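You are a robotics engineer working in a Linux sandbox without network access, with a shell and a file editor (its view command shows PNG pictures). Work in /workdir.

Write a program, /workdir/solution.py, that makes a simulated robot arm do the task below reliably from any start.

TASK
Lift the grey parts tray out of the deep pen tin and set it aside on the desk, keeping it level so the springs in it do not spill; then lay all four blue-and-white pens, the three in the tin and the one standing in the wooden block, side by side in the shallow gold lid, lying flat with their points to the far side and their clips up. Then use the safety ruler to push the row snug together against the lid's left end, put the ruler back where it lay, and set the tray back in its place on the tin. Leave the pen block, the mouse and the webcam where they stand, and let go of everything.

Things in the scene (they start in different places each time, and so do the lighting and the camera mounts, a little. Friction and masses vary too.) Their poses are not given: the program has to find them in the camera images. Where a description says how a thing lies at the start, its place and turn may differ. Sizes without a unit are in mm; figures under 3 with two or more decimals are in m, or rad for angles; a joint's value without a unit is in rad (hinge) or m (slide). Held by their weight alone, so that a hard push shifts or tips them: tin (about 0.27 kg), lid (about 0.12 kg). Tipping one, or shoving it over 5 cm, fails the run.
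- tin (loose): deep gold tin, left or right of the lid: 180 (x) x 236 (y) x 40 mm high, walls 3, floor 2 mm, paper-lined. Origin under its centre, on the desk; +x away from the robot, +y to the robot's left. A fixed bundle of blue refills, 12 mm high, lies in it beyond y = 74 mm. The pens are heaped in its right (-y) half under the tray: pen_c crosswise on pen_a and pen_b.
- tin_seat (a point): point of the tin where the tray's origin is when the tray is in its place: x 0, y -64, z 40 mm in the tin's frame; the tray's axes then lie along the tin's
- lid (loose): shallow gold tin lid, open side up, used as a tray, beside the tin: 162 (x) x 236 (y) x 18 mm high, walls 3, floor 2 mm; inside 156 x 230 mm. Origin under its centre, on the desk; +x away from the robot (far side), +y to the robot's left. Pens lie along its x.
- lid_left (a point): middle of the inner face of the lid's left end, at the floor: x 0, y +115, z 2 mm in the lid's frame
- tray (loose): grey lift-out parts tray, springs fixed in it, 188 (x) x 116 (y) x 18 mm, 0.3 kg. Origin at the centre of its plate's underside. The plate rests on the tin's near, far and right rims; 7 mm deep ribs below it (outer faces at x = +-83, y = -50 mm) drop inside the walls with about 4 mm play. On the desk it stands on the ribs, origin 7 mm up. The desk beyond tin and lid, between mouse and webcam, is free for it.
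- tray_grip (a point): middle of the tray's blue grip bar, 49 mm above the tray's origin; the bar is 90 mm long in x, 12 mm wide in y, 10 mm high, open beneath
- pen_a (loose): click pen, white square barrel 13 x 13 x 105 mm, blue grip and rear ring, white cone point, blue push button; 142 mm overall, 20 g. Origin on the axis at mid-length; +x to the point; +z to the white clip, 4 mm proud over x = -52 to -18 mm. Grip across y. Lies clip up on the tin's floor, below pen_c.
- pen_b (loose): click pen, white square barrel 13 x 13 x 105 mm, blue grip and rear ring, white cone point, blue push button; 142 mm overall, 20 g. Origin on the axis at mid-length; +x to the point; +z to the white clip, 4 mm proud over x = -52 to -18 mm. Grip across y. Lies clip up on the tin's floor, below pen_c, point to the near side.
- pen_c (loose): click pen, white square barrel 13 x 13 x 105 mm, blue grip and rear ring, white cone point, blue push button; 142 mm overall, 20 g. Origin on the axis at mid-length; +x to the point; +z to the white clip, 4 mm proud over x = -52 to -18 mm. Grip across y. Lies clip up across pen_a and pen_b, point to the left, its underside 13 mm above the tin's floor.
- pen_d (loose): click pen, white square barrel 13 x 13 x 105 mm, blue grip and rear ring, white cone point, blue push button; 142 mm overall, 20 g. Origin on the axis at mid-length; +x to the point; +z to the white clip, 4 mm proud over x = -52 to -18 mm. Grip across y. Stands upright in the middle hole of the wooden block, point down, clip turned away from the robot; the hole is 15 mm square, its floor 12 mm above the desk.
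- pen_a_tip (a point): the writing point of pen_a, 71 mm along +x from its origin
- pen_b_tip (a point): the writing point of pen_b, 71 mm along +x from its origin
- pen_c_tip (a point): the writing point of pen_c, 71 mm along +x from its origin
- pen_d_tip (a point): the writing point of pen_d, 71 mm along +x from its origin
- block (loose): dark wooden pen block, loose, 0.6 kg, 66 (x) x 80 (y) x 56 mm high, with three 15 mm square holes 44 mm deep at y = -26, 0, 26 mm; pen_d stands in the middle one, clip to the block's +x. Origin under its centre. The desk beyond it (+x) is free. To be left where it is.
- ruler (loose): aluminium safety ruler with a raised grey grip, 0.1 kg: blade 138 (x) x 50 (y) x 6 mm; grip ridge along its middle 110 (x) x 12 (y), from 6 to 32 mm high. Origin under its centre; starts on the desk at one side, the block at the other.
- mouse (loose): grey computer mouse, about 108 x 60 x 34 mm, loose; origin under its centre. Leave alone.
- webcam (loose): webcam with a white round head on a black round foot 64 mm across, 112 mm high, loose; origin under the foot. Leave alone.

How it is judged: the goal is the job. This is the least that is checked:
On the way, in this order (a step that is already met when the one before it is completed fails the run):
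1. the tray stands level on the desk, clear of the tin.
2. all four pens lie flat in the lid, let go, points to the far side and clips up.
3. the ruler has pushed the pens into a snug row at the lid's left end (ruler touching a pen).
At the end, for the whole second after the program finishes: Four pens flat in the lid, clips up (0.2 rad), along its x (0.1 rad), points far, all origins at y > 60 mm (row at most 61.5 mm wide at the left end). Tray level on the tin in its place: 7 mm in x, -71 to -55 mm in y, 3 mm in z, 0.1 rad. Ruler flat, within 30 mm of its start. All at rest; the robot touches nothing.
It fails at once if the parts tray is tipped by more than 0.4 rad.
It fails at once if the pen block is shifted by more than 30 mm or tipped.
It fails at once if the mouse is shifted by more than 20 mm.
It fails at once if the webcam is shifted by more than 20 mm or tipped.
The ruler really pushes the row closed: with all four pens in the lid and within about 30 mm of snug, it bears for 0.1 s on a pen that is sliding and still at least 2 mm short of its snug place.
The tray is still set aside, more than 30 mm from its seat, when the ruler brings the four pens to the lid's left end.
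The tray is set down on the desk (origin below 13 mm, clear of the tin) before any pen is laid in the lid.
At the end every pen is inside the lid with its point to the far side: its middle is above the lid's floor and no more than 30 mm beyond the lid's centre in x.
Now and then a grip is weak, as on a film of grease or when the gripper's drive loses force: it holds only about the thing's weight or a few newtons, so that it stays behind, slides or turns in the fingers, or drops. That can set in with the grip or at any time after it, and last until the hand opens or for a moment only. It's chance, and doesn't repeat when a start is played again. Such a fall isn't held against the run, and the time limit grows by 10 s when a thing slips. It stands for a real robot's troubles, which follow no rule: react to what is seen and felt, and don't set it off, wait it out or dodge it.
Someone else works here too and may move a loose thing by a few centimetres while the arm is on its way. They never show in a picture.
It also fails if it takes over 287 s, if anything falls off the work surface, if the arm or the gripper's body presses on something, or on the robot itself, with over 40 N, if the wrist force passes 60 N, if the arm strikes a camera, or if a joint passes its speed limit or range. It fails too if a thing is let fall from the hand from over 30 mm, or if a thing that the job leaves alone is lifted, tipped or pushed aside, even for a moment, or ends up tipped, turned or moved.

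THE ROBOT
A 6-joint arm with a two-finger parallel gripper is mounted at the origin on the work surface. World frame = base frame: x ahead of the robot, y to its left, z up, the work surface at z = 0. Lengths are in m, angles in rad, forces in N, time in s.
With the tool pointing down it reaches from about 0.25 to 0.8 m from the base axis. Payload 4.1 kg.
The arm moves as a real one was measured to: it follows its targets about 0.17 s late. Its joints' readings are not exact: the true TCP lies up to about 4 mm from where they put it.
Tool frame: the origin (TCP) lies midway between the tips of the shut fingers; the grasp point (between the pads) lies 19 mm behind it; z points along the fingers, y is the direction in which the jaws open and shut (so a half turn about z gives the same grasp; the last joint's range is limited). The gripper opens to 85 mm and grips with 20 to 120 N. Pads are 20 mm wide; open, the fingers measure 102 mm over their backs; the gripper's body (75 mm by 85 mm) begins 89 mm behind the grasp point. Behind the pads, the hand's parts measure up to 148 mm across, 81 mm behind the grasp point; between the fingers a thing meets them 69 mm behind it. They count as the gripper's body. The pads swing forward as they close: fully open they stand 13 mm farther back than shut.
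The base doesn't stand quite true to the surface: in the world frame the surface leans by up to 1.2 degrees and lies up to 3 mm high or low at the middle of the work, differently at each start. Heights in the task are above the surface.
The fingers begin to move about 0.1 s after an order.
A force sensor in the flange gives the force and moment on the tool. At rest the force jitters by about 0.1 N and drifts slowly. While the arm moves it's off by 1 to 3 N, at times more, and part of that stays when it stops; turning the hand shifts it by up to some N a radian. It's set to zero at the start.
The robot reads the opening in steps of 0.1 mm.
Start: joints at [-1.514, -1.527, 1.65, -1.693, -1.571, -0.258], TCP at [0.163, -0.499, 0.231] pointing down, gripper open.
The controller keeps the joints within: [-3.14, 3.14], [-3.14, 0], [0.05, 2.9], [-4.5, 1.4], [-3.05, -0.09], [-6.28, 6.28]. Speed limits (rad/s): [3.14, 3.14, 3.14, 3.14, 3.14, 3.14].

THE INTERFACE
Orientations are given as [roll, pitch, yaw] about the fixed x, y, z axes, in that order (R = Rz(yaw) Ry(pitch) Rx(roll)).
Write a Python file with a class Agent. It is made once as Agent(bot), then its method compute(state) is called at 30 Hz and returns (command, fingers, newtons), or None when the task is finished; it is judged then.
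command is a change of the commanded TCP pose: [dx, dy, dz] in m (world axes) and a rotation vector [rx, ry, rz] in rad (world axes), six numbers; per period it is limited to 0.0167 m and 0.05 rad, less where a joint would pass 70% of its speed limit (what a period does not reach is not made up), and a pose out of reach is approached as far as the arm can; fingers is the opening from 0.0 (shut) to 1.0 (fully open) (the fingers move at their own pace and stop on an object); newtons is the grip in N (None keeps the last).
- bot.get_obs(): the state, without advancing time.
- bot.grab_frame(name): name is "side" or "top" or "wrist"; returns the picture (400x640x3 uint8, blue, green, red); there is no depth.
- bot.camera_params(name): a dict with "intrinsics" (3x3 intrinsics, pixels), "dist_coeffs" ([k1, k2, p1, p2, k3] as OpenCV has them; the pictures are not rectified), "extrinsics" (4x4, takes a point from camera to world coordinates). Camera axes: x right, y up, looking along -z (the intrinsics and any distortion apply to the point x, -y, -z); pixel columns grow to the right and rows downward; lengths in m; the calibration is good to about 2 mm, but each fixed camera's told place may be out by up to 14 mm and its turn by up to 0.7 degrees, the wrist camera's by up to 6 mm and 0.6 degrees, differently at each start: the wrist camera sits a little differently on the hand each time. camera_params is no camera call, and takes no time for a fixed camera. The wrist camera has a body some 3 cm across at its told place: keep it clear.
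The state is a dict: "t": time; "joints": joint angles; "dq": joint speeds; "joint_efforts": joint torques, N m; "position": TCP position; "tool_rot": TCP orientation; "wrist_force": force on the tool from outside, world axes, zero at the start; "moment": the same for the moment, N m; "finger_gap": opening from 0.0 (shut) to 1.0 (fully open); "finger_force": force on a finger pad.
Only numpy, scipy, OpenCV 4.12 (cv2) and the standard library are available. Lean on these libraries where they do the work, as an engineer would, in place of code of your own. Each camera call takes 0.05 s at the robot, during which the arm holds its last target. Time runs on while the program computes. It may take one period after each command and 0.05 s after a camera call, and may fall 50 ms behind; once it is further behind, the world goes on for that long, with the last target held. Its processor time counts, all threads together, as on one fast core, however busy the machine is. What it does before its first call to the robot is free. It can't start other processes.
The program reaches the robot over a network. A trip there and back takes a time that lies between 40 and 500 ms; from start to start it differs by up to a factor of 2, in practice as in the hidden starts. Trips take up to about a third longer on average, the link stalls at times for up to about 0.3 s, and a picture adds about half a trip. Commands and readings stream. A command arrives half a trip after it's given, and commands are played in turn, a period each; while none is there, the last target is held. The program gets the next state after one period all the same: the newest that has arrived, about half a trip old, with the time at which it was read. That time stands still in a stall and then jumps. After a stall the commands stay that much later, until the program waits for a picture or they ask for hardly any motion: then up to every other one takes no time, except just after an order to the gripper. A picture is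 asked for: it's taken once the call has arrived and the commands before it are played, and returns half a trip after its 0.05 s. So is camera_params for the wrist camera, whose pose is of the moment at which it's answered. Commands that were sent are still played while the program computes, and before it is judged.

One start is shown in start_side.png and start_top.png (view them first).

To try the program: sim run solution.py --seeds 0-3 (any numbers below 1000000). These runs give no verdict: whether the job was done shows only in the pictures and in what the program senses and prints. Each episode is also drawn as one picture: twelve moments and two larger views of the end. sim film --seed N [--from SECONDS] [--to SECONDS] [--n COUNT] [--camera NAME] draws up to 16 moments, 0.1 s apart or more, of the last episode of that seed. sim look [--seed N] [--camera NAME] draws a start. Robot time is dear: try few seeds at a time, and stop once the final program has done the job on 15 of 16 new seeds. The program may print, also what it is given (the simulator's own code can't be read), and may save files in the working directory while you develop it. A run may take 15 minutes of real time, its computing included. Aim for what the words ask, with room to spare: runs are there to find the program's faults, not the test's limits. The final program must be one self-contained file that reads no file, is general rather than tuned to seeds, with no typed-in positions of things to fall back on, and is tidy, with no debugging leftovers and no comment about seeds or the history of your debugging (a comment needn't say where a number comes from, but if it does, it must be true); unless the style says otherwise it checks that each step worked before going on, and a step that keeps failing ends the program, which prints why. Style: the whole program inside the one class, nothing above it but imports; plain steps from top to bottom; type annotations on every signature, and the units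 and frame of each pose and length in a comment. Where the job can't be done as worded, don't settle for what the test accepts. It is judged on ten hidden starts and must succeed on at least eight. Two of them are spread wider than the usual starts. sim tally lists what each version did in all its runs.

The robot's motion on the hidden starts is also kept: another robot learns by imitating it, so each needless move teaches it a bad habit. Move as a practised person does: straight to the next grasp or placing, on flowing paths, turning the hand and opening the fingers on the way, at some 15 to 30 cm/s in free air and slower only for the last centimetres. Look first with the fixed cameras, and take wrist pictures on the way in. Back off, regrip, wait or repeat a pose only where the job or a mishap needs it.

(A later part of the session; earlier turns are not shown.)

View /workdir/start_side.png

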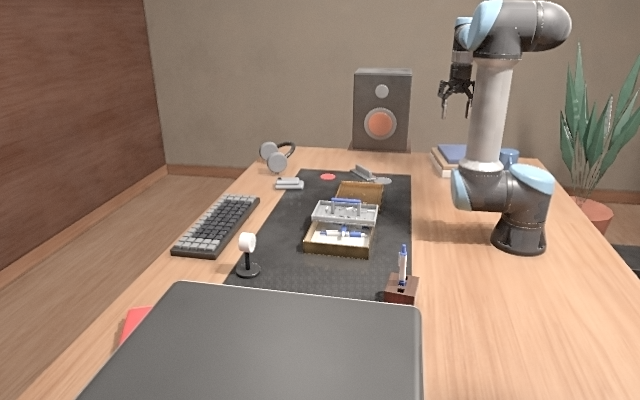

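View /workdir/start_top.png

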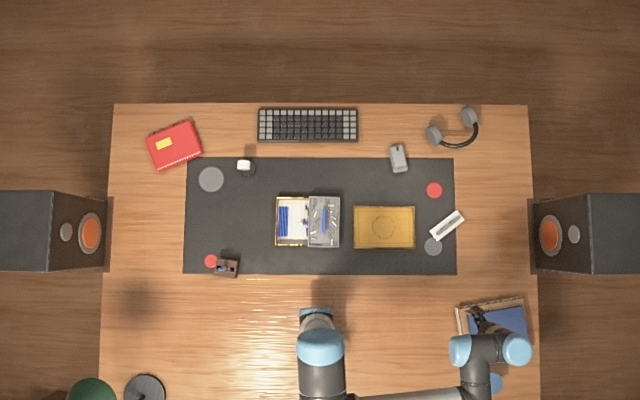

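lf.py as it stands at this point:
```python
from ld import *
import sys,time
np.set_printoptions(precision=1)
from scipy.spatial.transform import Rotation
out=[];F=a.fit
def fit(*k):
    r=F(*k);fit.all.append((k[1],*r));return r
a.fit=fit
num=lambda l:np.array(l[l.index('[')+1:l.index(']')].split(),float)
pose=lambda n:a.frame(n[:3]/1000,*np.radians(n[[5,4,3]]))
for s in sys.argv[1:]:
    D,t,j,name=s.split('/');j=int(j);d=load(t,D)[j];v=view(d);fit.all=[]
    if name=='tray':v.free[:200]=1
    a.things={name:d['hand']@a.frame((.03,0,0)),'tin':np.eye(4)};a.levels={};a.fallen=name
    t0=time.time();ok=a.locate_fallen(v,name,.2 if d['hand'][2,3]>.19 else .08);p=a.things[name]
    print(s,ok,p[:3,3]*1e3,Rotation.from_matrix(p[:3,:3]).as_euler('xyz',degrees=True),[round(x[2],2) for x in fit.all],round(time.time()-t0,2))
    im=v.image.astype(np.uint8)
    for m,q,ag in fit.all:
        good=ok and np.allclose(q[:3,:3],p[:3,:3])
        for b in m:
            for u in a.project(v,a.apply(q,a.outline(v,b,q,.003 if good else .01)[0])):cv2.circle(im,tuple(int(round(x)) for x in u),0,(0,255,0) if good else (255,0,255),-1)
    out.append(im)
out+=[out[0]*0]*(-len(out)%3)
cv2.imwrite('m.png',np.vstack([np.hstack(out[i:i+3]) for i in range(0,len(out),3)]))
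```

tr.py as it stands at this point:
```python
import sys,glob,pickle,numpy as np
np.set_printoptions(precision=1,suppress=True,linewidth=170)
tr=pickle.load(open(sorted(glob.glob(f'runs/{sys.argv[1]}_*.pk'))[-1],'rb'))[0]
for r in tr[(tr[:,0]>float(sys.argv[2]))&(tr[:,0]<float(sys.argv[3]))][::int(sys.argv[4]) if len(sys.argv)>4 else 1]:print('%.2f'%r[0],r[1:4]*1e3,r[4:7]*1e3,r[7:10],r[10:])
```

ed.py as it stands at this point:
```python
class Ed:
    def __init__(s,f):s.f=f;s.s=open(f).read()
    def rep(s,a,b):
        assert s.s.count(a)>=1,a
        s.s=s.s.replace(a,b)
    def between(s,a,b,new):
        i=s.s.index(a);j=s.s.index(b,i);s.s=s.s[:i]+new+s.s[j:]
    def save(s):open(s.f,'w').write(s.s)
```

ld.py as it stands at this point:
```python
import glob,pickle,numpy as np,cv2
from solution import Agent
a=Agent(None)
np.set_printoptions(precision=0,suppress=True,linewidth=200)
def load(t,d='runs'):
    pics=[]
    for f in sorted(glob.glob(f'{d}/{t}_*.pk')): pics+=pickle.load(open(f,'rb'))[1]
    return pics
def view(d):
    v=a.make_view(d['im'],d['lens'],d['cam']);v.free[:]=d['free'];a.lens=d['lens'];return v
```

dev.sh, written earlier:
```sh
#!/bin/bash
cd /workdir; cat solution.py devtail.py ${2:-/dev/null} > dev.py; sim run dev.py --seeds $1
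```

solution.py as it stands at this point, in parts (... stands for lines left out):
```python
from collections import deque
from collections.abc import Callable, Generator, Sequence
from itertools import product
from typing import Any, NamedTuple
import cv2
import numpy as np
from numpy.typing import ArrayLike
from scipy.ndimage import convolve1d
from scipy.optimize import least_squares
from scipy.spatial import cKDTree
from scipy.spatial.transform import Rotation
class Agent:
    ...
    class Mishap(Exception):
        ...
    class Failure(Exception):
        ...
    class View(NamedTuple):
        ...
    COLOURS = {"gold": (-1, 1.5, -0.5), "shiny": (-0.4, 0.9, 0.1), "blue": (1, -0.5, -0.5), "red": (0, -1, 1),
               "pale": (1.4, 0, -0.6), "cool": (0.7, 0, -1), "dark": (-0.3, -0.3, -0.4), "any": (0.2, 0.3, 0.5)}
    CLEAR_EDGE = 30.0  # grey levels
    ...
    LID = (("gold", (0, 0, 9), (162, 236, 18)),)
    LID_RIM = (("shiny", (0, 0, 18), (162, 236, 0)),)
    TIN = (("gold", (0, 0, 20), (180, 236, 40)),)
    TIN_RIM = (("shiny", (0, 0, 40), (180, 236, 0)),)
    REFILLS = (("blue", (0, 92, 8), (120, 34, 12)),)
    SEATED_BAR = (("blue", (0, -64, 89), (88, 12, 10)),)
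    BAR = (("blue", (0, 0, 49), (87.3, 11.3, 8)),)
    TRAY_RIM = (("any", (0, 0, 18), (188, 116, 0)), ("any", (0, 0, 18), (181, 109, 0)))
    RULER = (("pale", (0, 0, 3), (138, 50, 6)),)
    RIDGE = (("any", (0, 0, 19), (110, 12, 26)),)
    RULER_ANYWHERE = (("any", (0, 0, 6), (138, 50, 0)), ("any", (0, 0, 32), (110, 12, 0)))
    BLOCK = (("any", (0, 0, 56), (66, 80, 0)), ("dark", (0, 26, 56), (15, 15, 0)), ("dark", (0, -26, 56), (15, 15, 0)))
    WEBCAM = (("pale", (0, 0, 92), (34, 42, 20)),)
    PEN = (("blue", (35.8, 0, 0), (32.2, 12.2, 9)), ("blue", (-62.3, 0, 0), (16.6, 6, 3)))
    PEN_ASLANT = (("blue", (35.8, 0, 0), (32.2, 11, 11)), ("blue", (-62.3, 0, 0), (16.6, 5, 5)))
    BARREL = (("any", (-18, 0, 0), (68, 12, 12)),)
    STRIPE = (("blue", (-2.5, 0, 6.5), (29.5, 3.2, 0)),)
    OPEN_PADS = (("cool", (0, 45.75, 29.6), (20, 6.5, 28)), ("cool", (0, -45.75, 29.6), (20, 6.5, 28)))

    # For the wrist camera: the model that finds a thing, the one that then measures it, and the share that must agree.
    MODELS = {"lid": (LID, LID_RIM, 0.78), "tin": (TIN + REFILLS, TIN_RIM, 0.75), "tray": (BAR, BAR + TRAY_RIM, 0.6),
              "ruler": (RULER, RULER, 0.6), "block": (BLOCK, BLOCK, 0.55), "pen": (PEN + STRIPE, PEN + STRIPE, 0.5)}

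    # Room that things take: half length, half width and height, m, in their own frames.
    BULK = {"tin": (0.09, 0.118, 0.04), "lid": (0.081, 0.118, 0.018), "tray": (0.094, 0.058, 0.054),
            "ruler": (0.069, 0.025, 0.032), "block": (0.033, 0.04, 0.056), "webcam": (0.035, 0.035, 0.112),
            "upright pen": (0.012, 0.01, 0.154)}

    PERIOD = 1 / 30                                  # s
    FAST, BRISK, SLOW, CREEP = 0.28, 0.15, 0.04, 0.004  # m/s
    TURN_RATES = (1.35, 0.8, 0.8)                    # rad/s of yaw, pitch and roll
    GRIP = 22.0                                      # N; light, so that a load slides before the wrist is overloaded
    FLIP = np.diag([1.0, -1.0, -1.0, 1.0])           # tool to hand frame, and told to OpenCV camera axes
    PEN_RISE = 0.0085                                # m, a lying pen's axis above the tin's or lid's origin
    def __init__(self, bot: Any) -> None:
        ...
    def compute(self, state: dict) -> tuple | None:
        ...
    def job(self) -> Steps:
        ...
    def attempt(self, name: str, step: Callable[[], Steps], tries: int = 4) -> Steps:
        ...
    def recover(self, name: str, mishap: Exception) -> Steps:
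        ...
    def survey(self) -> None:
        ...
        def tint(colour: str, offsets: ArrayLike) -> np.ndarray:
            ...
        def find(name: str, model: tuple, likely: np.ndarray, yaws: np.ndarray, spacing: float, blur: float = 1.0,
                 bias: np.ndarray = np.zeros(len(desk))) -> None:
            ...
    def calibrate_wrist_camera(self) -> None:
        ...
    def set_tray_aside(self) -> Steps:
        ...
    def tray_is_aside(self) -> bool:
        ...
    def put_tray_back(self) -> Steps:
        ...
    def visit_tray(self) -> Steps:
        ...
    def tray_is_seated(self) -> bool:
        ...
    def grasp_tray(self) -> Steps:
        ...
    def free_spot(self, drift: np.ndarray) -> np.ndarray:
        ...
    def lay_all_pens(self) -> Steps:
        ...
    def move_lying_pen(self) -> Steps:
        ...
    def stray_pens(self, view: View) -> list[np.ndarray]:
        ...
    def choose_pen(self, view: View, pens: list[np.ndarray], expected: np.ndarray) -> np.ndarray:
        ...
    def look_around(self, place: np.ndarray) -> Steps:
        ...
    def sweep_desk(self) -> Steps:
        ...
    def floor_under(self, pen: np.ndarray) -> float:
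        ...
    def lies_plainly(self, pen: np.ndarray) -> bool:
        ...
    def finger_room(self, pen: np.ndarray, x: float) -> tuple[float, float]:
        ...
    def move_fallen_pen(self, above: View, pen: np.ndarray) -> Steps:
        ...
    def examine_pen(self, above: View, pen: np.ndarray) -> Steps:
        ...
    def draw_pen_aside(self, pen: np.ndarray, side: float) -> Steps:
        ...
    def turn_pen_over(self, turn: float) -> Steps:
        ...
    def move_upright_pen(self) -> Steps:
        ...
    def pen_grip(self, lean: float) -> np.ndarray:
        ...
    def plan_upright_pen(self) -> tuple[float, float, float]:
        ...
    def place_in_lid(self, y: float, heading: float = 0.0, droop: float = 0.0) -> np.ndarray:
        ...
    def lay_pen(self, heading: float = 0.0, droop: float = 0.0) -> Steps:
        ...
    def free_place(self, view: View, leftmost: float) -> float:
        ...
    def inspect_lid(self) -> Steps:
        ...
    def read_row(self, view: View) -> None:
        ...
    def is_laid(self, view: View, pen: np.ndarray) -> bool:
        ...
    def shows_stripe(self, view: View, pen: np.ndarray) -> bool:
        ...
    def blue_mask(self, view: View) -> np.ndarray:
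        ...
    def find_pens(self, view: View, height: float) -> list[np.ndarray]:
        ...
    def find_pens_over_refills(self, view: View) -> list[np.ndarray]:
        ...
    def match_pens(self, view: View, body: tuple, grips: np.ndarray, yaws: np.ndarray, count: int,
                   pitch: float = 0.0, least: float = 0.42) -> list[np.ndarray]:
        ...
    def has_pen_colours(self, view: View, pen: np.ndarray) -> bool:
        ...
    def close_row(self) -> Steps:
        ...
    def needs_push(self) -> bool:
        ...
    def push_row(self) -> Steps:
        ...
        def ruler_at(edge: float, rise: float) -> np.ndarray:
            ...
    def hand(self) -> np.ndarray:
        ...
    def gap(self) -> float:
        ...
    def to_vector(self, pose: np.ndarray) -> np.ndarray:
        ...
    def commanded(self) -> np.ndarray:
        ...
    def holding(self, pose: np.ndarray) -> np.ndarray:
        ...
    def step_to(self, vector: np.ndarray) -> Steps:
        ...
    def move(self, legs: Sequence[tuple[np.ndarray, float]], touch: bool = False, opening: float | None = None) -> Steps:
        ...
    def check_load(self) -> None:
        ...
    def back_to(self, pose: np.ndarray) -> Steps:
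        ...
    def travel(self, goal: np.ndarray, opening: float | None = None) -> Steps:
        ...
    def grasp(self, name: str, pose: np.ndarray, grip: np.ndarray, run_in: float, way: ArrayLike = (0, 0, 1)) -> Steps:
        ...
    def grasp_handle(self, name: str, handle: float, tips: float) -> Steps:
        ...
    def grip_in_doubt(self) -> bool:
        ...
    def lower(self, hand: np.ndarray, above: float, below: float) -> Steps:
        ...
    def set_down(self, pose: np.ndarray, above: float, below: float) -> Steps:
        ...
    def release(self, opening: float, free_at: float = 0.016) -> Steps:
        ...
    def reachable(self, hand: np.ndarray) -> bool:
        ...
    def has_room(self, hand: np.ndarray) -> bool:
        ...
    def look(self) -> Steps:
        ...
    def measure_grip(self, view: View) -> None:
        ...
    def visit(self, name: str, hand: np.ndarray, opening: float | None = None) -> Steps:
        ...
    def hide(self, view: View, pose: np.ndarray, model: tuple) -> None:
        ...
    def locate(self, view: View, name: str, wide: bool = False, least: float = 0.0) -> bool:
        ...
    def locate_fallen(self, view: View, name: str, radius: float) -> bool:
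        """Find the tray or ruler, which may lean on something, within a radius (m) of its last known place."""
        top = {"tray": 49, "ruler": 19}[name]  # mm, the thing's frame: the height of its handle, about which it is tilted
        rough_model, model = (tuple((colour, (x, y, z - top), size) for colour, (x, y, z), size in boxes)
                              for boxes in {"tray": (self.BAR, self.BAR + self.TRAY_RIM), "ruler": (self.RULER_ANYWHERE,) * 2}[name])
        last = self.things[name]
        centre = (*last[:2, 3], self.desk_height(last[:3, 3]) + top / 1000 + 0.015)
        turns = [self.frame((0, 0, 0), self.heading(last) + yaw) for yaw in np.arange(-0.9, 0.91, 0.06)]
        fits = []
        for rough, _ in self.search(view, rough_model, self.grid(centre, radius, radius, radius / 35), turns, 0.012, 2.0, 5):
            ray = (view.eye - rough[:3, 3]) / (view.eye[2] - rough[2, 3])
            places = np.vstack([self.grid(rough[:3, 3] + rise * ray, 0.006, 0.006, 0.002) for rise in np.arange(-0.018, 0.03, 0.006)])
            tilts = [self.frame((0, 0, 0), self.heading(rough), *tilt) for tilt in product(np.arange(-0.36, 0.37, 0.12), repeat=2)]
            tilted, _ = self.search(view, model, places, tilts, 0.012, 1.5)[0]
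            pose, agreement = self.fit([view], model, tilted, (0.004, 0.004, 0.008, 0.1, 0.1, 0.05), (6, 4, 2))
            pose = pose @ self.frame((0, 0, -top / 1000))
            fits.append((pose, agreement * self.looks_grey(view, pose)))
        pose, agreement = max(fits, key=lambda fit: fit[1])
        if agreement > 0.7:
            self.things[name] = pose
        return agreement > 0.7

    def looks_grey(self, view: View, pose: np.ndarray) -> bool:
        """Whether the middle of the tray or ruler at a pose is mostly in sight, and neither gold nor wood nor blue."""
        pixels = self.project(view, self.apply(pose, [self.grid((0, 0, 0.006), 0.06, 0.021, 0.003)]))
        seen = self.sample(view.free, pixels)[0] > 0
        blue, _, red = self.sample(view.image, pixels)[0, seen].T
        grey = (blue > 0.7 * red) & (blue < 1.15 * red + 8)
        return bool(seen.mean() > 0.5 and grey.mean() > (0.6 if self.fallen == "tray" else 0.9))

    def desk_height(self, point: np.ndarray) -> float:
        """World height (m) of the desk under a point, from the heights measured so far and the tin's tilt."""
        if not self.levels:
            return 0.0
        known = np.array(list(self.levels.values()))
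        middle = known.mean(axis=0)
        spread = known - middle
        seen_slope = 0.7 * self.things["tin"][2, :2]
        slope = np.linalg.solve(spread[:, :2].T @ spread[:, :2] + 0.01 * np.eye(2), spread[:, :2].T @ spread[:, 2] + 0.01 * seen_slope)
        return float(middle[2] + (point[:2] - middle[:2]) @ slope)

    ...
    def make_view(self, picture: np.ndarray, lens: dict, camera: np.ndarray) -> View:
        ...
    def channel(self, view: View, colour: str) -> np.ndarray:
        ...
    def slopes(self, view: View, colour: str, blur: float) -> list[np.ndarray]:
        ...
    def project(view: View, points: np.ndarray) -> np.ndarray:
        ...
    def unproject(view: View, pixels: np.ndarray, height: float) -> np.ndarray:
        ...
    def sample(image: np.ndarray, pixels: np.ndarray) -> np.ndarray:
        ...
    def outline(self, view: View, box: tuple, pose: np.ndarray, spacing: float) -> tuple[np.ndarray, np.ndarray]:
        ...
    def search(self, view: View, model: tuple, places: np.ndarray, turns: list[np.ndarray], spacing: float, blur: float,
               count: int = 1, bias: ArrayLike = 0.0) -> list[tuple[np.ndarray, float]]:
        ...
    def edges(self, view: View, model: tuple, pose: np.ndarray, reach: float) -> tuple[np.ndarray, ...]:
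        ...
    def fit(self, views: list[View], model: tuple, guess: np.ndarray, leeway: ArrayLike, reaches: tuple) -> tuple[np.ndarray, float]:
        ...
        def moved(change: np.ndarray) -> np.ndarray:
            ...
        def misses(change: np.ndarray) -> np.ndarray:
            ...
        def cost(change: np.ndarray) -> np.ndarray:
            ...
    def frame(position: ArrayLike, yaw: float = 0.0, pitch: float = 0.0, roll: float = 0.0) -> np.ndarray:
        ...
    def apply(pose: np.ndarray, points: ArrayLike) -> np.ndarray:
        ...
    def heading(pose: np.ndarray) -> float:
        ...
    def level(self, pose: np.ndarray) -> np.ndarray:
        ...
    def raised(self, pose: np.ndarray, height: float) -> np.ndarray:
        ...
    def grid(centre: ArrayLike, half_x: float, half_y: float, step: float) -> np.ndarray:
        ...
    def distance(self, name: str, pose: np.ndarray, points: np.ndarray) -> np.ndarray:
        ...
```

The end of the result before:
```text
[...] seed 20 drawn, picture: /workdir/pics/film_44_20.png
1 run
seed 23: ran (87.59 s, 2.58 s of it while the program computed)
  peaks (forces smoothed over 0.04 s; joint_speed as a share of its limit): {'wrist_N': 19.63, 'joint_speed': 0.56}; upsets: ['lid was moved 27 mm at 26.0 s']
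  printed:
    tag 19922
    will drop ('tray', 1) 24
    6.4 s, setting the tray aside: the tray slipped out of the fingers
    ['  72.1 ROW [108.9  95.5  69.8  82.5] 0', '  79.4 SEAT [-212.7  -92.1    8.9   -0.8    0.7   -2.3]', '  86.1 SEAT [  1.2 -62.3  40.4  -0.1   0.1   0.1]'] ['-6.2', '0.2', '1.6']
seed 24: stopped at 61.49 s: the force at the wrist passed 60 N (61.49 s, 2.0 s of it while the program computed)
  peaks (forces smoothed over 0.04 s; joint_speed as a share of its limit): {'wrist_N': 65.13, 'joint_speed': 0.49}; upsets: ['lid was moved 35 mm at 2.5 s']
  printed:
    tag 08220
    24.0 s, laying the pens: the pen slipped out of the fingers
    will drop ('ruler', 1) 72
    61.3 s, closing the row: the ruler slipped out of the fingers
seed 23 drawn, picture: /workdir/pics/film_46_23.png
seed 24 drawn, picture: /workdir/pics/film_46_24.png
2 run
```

```bash
cd /workdir && grep -A14 "MISHAP.*ruler slipped" runs/23300.log | cut -c1-130; python3 lf.py runs/23300/14/ruler runs/23300/15/ruler runs/23300/17/ruler; sim film --seed 24 --from 59.8 --to 61.5 --n 12 --camera side; python3 tr.py 08220 22.3 24 3
```

View /workdir/m.png

```text
  52.1 MISHAP closing the row the ruler slipped out of the fingers
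  52.1 RELEASE [426.7 -78.5  80.3   0.    0.  -12.5]
  54.1 LOOK 14 [389.5  25.1 115.8   0.   -0.  -20.6] gap 30.0
  54.1    fit locate_fallen ruler [483.  -54.   52.4  -0.6  -0.1   0.1] 0.68
  54.1    fit locate_fallen ruler [483.8 -48.1  60.6  22.6  -0.3   0.2] 0.55
  54.1    fit locate_fallen ruler [503.2 104.5  12.6 -13.2   3.    1.6] 0.71
  54.1    fit locate_fallen ruler [460.8 -57.3  39.7  -1.7  -1.4   0.4] 0.48
  54.1    fit locate_fallen ruler [478.3  48.4  30.4   6.7   1.4 -26.3] 0.47
  54.1    locate ruler [417.6  14.6  25.8   0.    0.  -20.6] False 5.3/0.56 0.6/0.44 9.4/0.50 60.6/0.55 39.7/0.48
  54.1 cpu 0.35
  55.6 LOOK 15 [389.5  25.3 215.7   0.   -0.  -20.6] gap 30.0
  55.6    fit locate_fallen ruler [ 452.  -156.5    2.8    0.3    2.5    4.3] 0.81
  55.6    fit locate_fallen ruler [ 440.  -188.8    9.2  -15.2  -13.6   31.4] 0.49
  55.6    fit locate_fallen ruler [ 439.7 -167.1    6.9  -16.3  -12.    26.2] 0.51
  55.6    fit locate_fallen ruler [ 459.2 -177.4   37.9   20.9   19.1   -9.8] 0.61
runs/23300/14/ruler False [417.6  14.6 115.8] [  0.   -0.  -20.6] [0.68, 0.69, 0.57, 0.46, 0.54] 0.31
runs/23300/15/ruler False [417.6  14.7 215.7] [  0.   -0.  -20.6] [0.44, 0.48, 0.81, 0.5, 0.81] 0.28
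runs/23300/17/ruler False [537.5  14.6 215.8] [  0.    0.  -20.6] [0.69, 0.7, 0.68, 0.66, 0.41] 0.27
picture: /workdir/pics/part_2_24.png
22.31 [541.4 104.3  85.6] [562.6  99.8  57. ] [ 0.1 -1.8  0.5] [23.9  0.  24. ]
22.41 [546.2 103.4  79.5] [569.4  98.4  44.4] [ 0.  -0.7  0.5] [23.9  0.  24. ]
22.51 [553.4 101.9  70. ] [572.6  97.7  31.2] [-0.1 -1.7 -0.5] [23.9  0.  24. ]
22.61 [561.2 100.2  58.7] [573.2  97.6  20.2] [ 0.8 -1.8 -0.3] [23.9  0.  24. ]
22.71 [567.5  98.8  46.3] [573.2  97.6  13.6] [ 2.1 -1.  -0. ] [23.9  0.  24. ]
22.80 [570.9  98.1  34.7] [573.2  97.6  10.6] [ 0.2 -1.6 -0.5] [23.9  0.  24. ]
22.91 [572.5  97.8  23.1] [573.2  97.6   9.6] [ 0.6 -2.5 -0.3] [23.9  0.  24. ]
23.01 [573.   97.7  16.1] [573.2  97.6   9.5] [ 0.2 -1.   0.7] [23.9  0.  24. ]
23.11 [573.   97.6  12.1] [573.2  97.6   9.5] [ 0.8 -1.4  0. ] [23.9  0.   0. ]
23.20 [573.1  97.6  10.4] [573.2  97.6   9.5] [ 0.6 -1.4  0.1] [23.9  0.   0. ]
23.31 [573.2  97.6   9.7] [573.2  97.6   9.5] [ 0.9 -1.3 -0.1] [19.2  0.   0. ]
23.41 [573.3  97.6   9.7] [573.2  97.6   9.7] [-0.6 -1.3  3. ] [10.9 24.5  0. ]
23.51 [573.3  97.6   9.7] [573.2  97.6  12.5] [-0.9 -1.   4. ] [10.9 24.6  0. ]
23.61 [573.3  97.6   9.7] [573.2  97.6  21. ] [ 0.  -1.4  2.6] [10.9 24.4  0. ]
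23.71 [573.1  97.6  10.1] [573.2  97.6  34.5] [ 0.9 -1.   0. ] [12.7  1.8  0. ]
23.81 [573.   97.6  13.3] [573.1  97.2  49.3] [ 0.5 -1.3 -0.9] [12.9  0.9  0. ]
23.91 [573.   97.6  21.2] [571.8  92.1  62.1] [ 1.  -0.6 -0.2] [12.6  0.   0. ]
```

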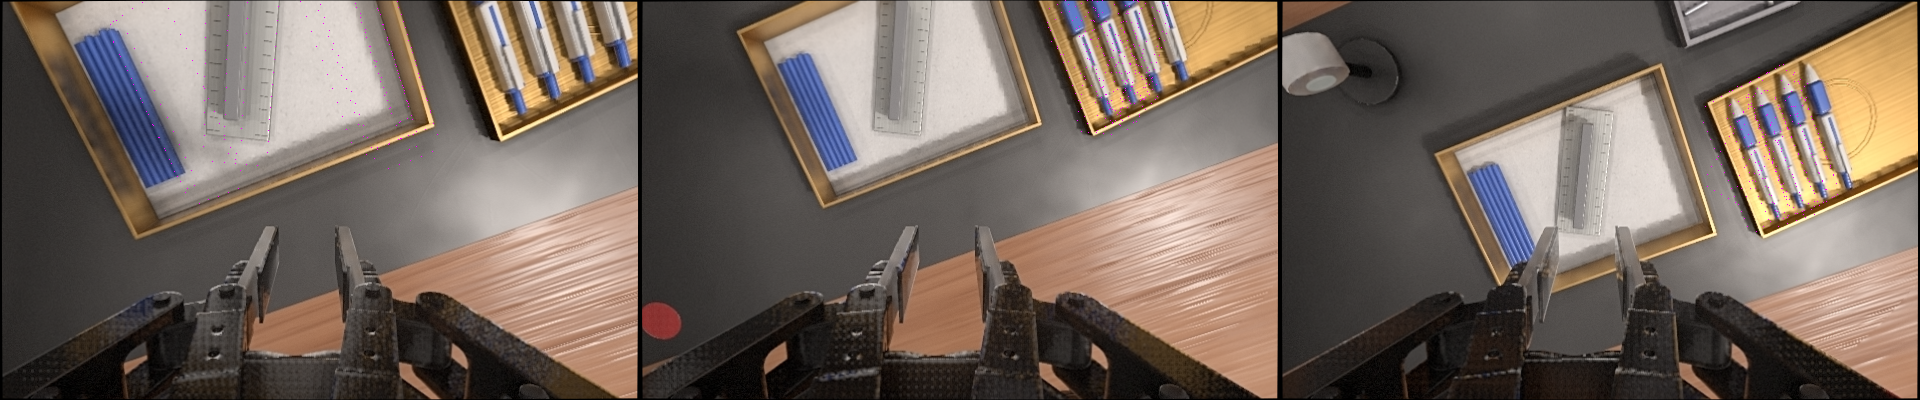

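```bash
cd /workdir && cat > e.py <<'E'
from ed import Ed
e=Ed('solution.py')
e.rep('''        fits = []
        for rough, _ in self.search(view, rough_model, self.grid(centre, radius, radius, radius / 35), turns, 0.012, 2.0, 5):''','''        places = self.grid(centre, radius, radius, 0.003)
        grey = self.sample(self.grey_mask(view), self.project(view, places + self.grid((0, 0, 0), 0.02, 0.02, 0.01)[:, None]))
        fits = [(last, 0.0)]
        for rough, _ in self.search(view, rough_model, places[grey.mean(axis=0) > 0.6], turns, 0.012, 2.0, 5):''')
e.rep('''            places = np.vstack([self.grid(rough''','''            nearby = np.vstack([self.grid(rough''')
e.rep("self.search(view, model, places, tilts,","self.search(view, model, nearby, tilts,")
e.between('''        seen = self.sample(view.free, pixels)[0] > 0''','''    def desk_height''','''        seen, grey = (self.sample(mask, pixels).mean() for mask in (view.free, self.grey_mask(view)))
        return bool(seen > 0.5 and grey > seen * (0.6 if self.fallen == "tray" else 0.9))

    @staticmethod
    def grey_mask(view: View) -> np.ndarray:
        """1 where the picture is neither gold nor wood nor blue."""
        blue, _, red = cv2.split(view.image)
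        return np.uint8((blue > 0.7 * red) & (blue < 1.15 * red + 8)) & view.free

''')
e.rep('''is mostly in sight, and neither gold nor wood nor blue."""''','''is mostly in sight, and grey."""''')
e.save()
E
python3 e.py;  python3 lf.py runs/23300/14/ruler runs/23300/15/ruler runs/23300/17/ruler runs5/22657/15/ruler runs5/22657/16/ruler runs5/19922/3/tray runs5/19922/4/tray runs5/40685/13/ruler runs5/71167/3/tray
```

View /workdir/pics/part_2_24.png

```text
runs/23300/14/ruler False [417.6  14.6 115.8] [  0.   -0.  -20.6] [0.68, 0.66, 0.48, 0.57, 0.63] 0.25
runs/23300/15/ruler False [417.6  14.7 215.7] [  0.   -0.  -20.6] [0.48, 0.69, 0.33, 0.73, 0.63] 0.37
runs/23300/17/ruler False [537.5  14.6 215.8] [  0.    0.  -20.6] [0.42, 0.67, 0.72, 0.4, 0.64] 0.39
runs5/22657/15/ruler False [528.3   7.3 216.5] [-0.  -0.  -5.9] [0.69, 0.47, 0.36, 0.65, 0.59] 0.44
runs5/22657/16/ruler False [588.6 -95.3 106.2] [0.  0.  4.1] [0.27, 0.31, 0.31, 0.25, 0.49] 0.2
runs5/19922/3/tray True [ 381.5 -198.4   35.4] [ -4.  -15.7  -6.3] [0.96, 0.65, 0.52, 0.25, 0.43] 0.32
runs5/19922/4/tray True [ 378.7 -195.4   21.5] [ -1.3 -13.2  -6.4] [0.87, 0.68, 0.78, 0.3, 0.32] 0.38
runs5/40685/13/ruler True [ 441.  -462.2    6.8] [ 2.8  0.3 40.9] [0.94, 0.74, 0.59, 0.62, 0.45] 0.21
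runs5/71167/3/tray True [ 420.5 -182.7   14.9] [-1.1  0.6 -6.5] [0.87, 0.72, 0.28, 0.3, 0.31] 0.31
```

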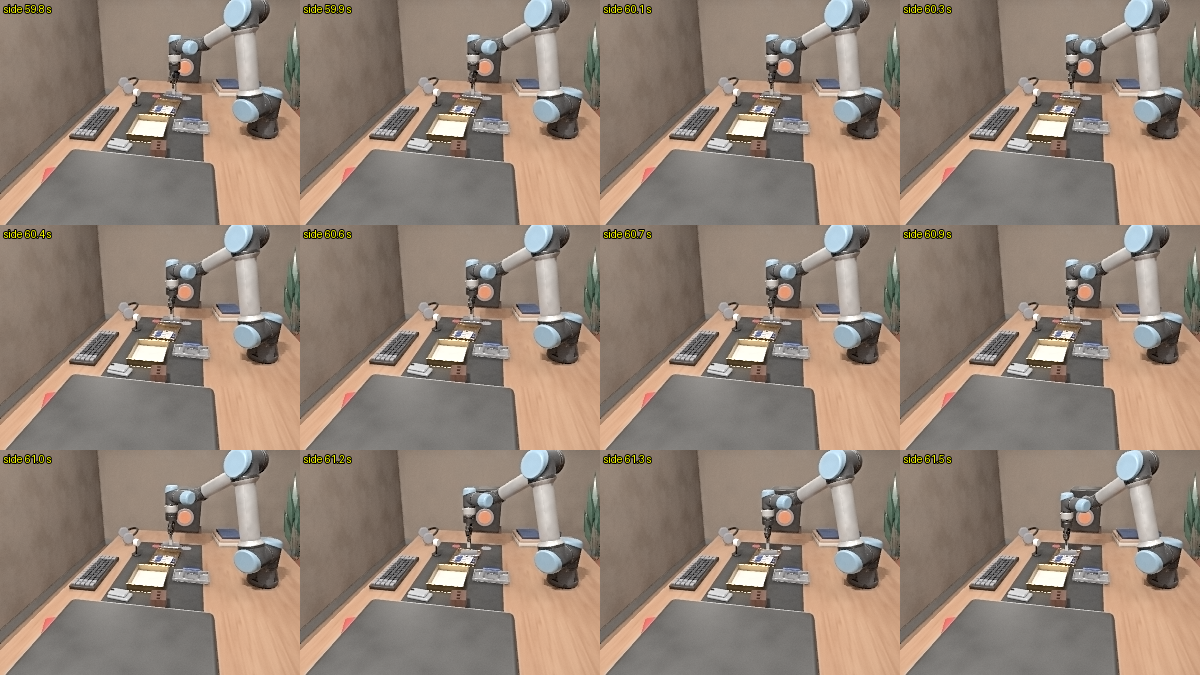

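```bash
cd /workdir && python3 lf.py runs/23300/17/ruler; python3 - <<'E'
from ld import *
v=view(load('23300')[17]);m=cv2.imread('m.png')[:,:640]
cv2.imwrite('m.png',cv2.resize(np.hstack([m[50:300,150:450],np.dstack([a.grey_mask(v)*255]*3)[50:300,150:450]]),None,fx=3,fy=3))
E
```

View /workdir/m.png

```text
runs/23300/17/ruler False [537.5  14.6 215.8] [  0.    0.  -20.6] [0.42, 0.67, 0.72, 0.4, 0.64] 0.45
```

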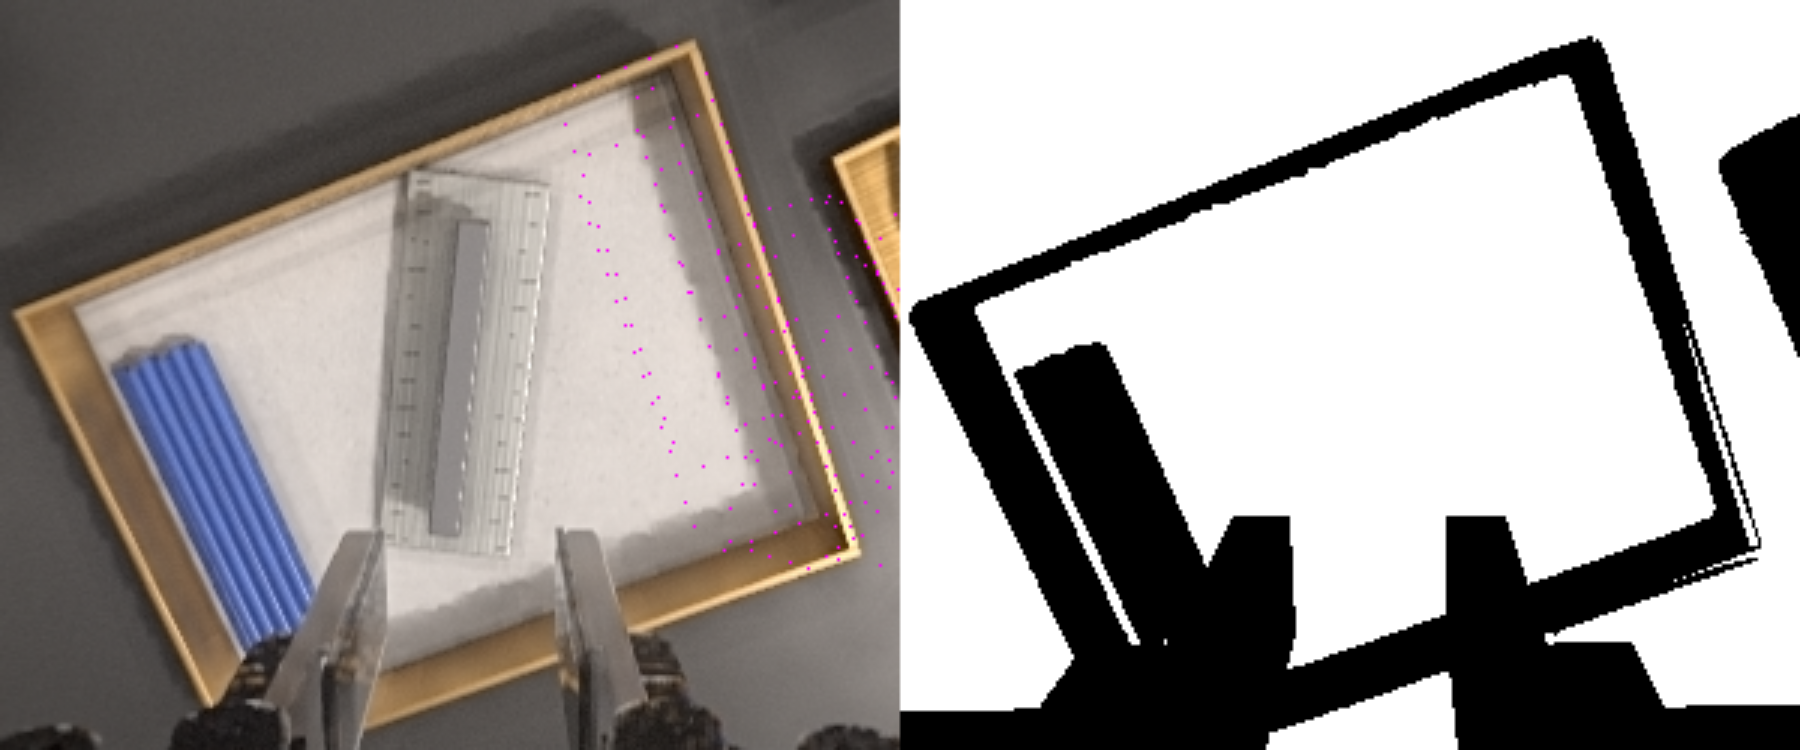

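```bash
cd /workdir && cat > e.py <<'E'
from ed import Ed
e=Ed('solution.py')
e.rep('''("any", (0, 0, 32), (110, 12, 0)))''','''("dark", (0, 0, 22), (110, 12, 20)))''')
e.rep('''places + self.grid((0, 0, 0), 0.02, 0.02, 0.01)[:, None]))''','''places + self.grid((0, 0, 0), 0.025, 0.025, 0.005)[:, None]))''')
e.rep("places[grey.mean(axis=0) > 0.6]",'places[grey.mean(axis=0) > self.GREY_SHARE[name]]')
e.rep('(0.6 if self.fallen == "tray" else 0.9)','self.GREY_SHARE[self.fallen]')
e.rep('''    # Room that''','''    GREY_SHARE = {"tray": 0.55, "ruler": 0.93}  # of the picture around their handles, at least

    # Room that''')
e.save()
E
python3 e.py;  python3 lf.py runs/23300/14/ruler runs/23300/15/ruler runs/23300/17/ruler runs5/22657/15/ruler runs5/22657/13/ruler runs5/19922/3/tray runs5/19922/4/tray runs5/40685/13/ruler runs5/40685/14/ruler runs5/71167/3/tray;  ./dev.sh 20 y.py
```

```text
runs/23300/14/ruler False [417.6  14.6 115.8] [  0.   -0.  -20.6] [0.62, 0.23, 0.58, 0.52, 0.26] 0.24
runs/23300/15/ruler True [516.1  19.8  75. ] [-23.1  -1.5 -27.6] [0.71, 0.45, 0.29, 0.57, 0.23] 0.49
runs/23300/17/ruler True [522.9  35.1   6.2] [-30.3  14.4 -25. ] [0.74, 0.8, 0.23, 0.27, 0.26] 0.42
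runs5/22657/15/ruler False [528.3   7.3 216.5] [-0.  -0.  -5.9] [0.24, 0.55, 0.25, 0.41, 0.57] 0.36
runs5/22657/13/ruler True [463.5 377.3  -1.2] [ -0.    0.6 -21.7] [0.86, 0.55, 0.59, 0.48, 0.46] 0.24
runs5/19922/3/tray True [ 381.5 -198.4   35.4] [ -4.  -15.7  -6.3] [0.96, 0.65, 0.52, 0.25, 0.43] 0.31
runs5/19922/4/tray True [ 378.7 -195.4   21.5] [ -1.3 -13.2  -6.4] [0.87, 0.68, 0.78, 0.3, 0.28] 0.45
runs5/40685/13/ruler False [ 430.  -464.9   90. ] [ 0.   0.  41.8] [0.67, 0.45, 0.58, 0.46, 0.48] 0.23
runs5/40685/14/ruler False [ 457.4 -374.3  120.9] [-0.   0.  34.3] [0.25, 0.54, 0.67, 0.54, 0.21] 0.23
runs5/71167/3/tray True [ 420.5 -182.7   14.9] [-1.1  0.6 -6.5] [0.87, 0.72, 0.6, 0.32, 0.28] 0.32
seed 20: ran (94.99 s, 3.38 s of it while the program computed)
  peaks (forces smoothed over 0.04 s; joint_speed as a share of its limit): {'wrist_N': 10.2, 'joint_speed': 0.49}; upsets: ['lid was moved 26 mm at 2.0 s']
  printed:
    tag 23300
    will drop ('ruler', 1) 50
    52.0 s, closing the row: the ruler slipped out of the fingers
    85.2 s, putting the tray back: the tray slipped out of the fingers
    ['  82.9 SEAT [ 190.  -207.     5.6    0.3    1.1   -0. ]', '  86.7 SEAT [ 189.5 -207.     5.6    0.3    1.1   -0.1]', '  93.5 SEAT [  0.  -61.7  39.3  -0.1   0.5   0. ]'] ['2.5', '-0.3', '0.4']
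seed 20 drawn, picture: /workdir/pics/film_47_20.png
1 run
```

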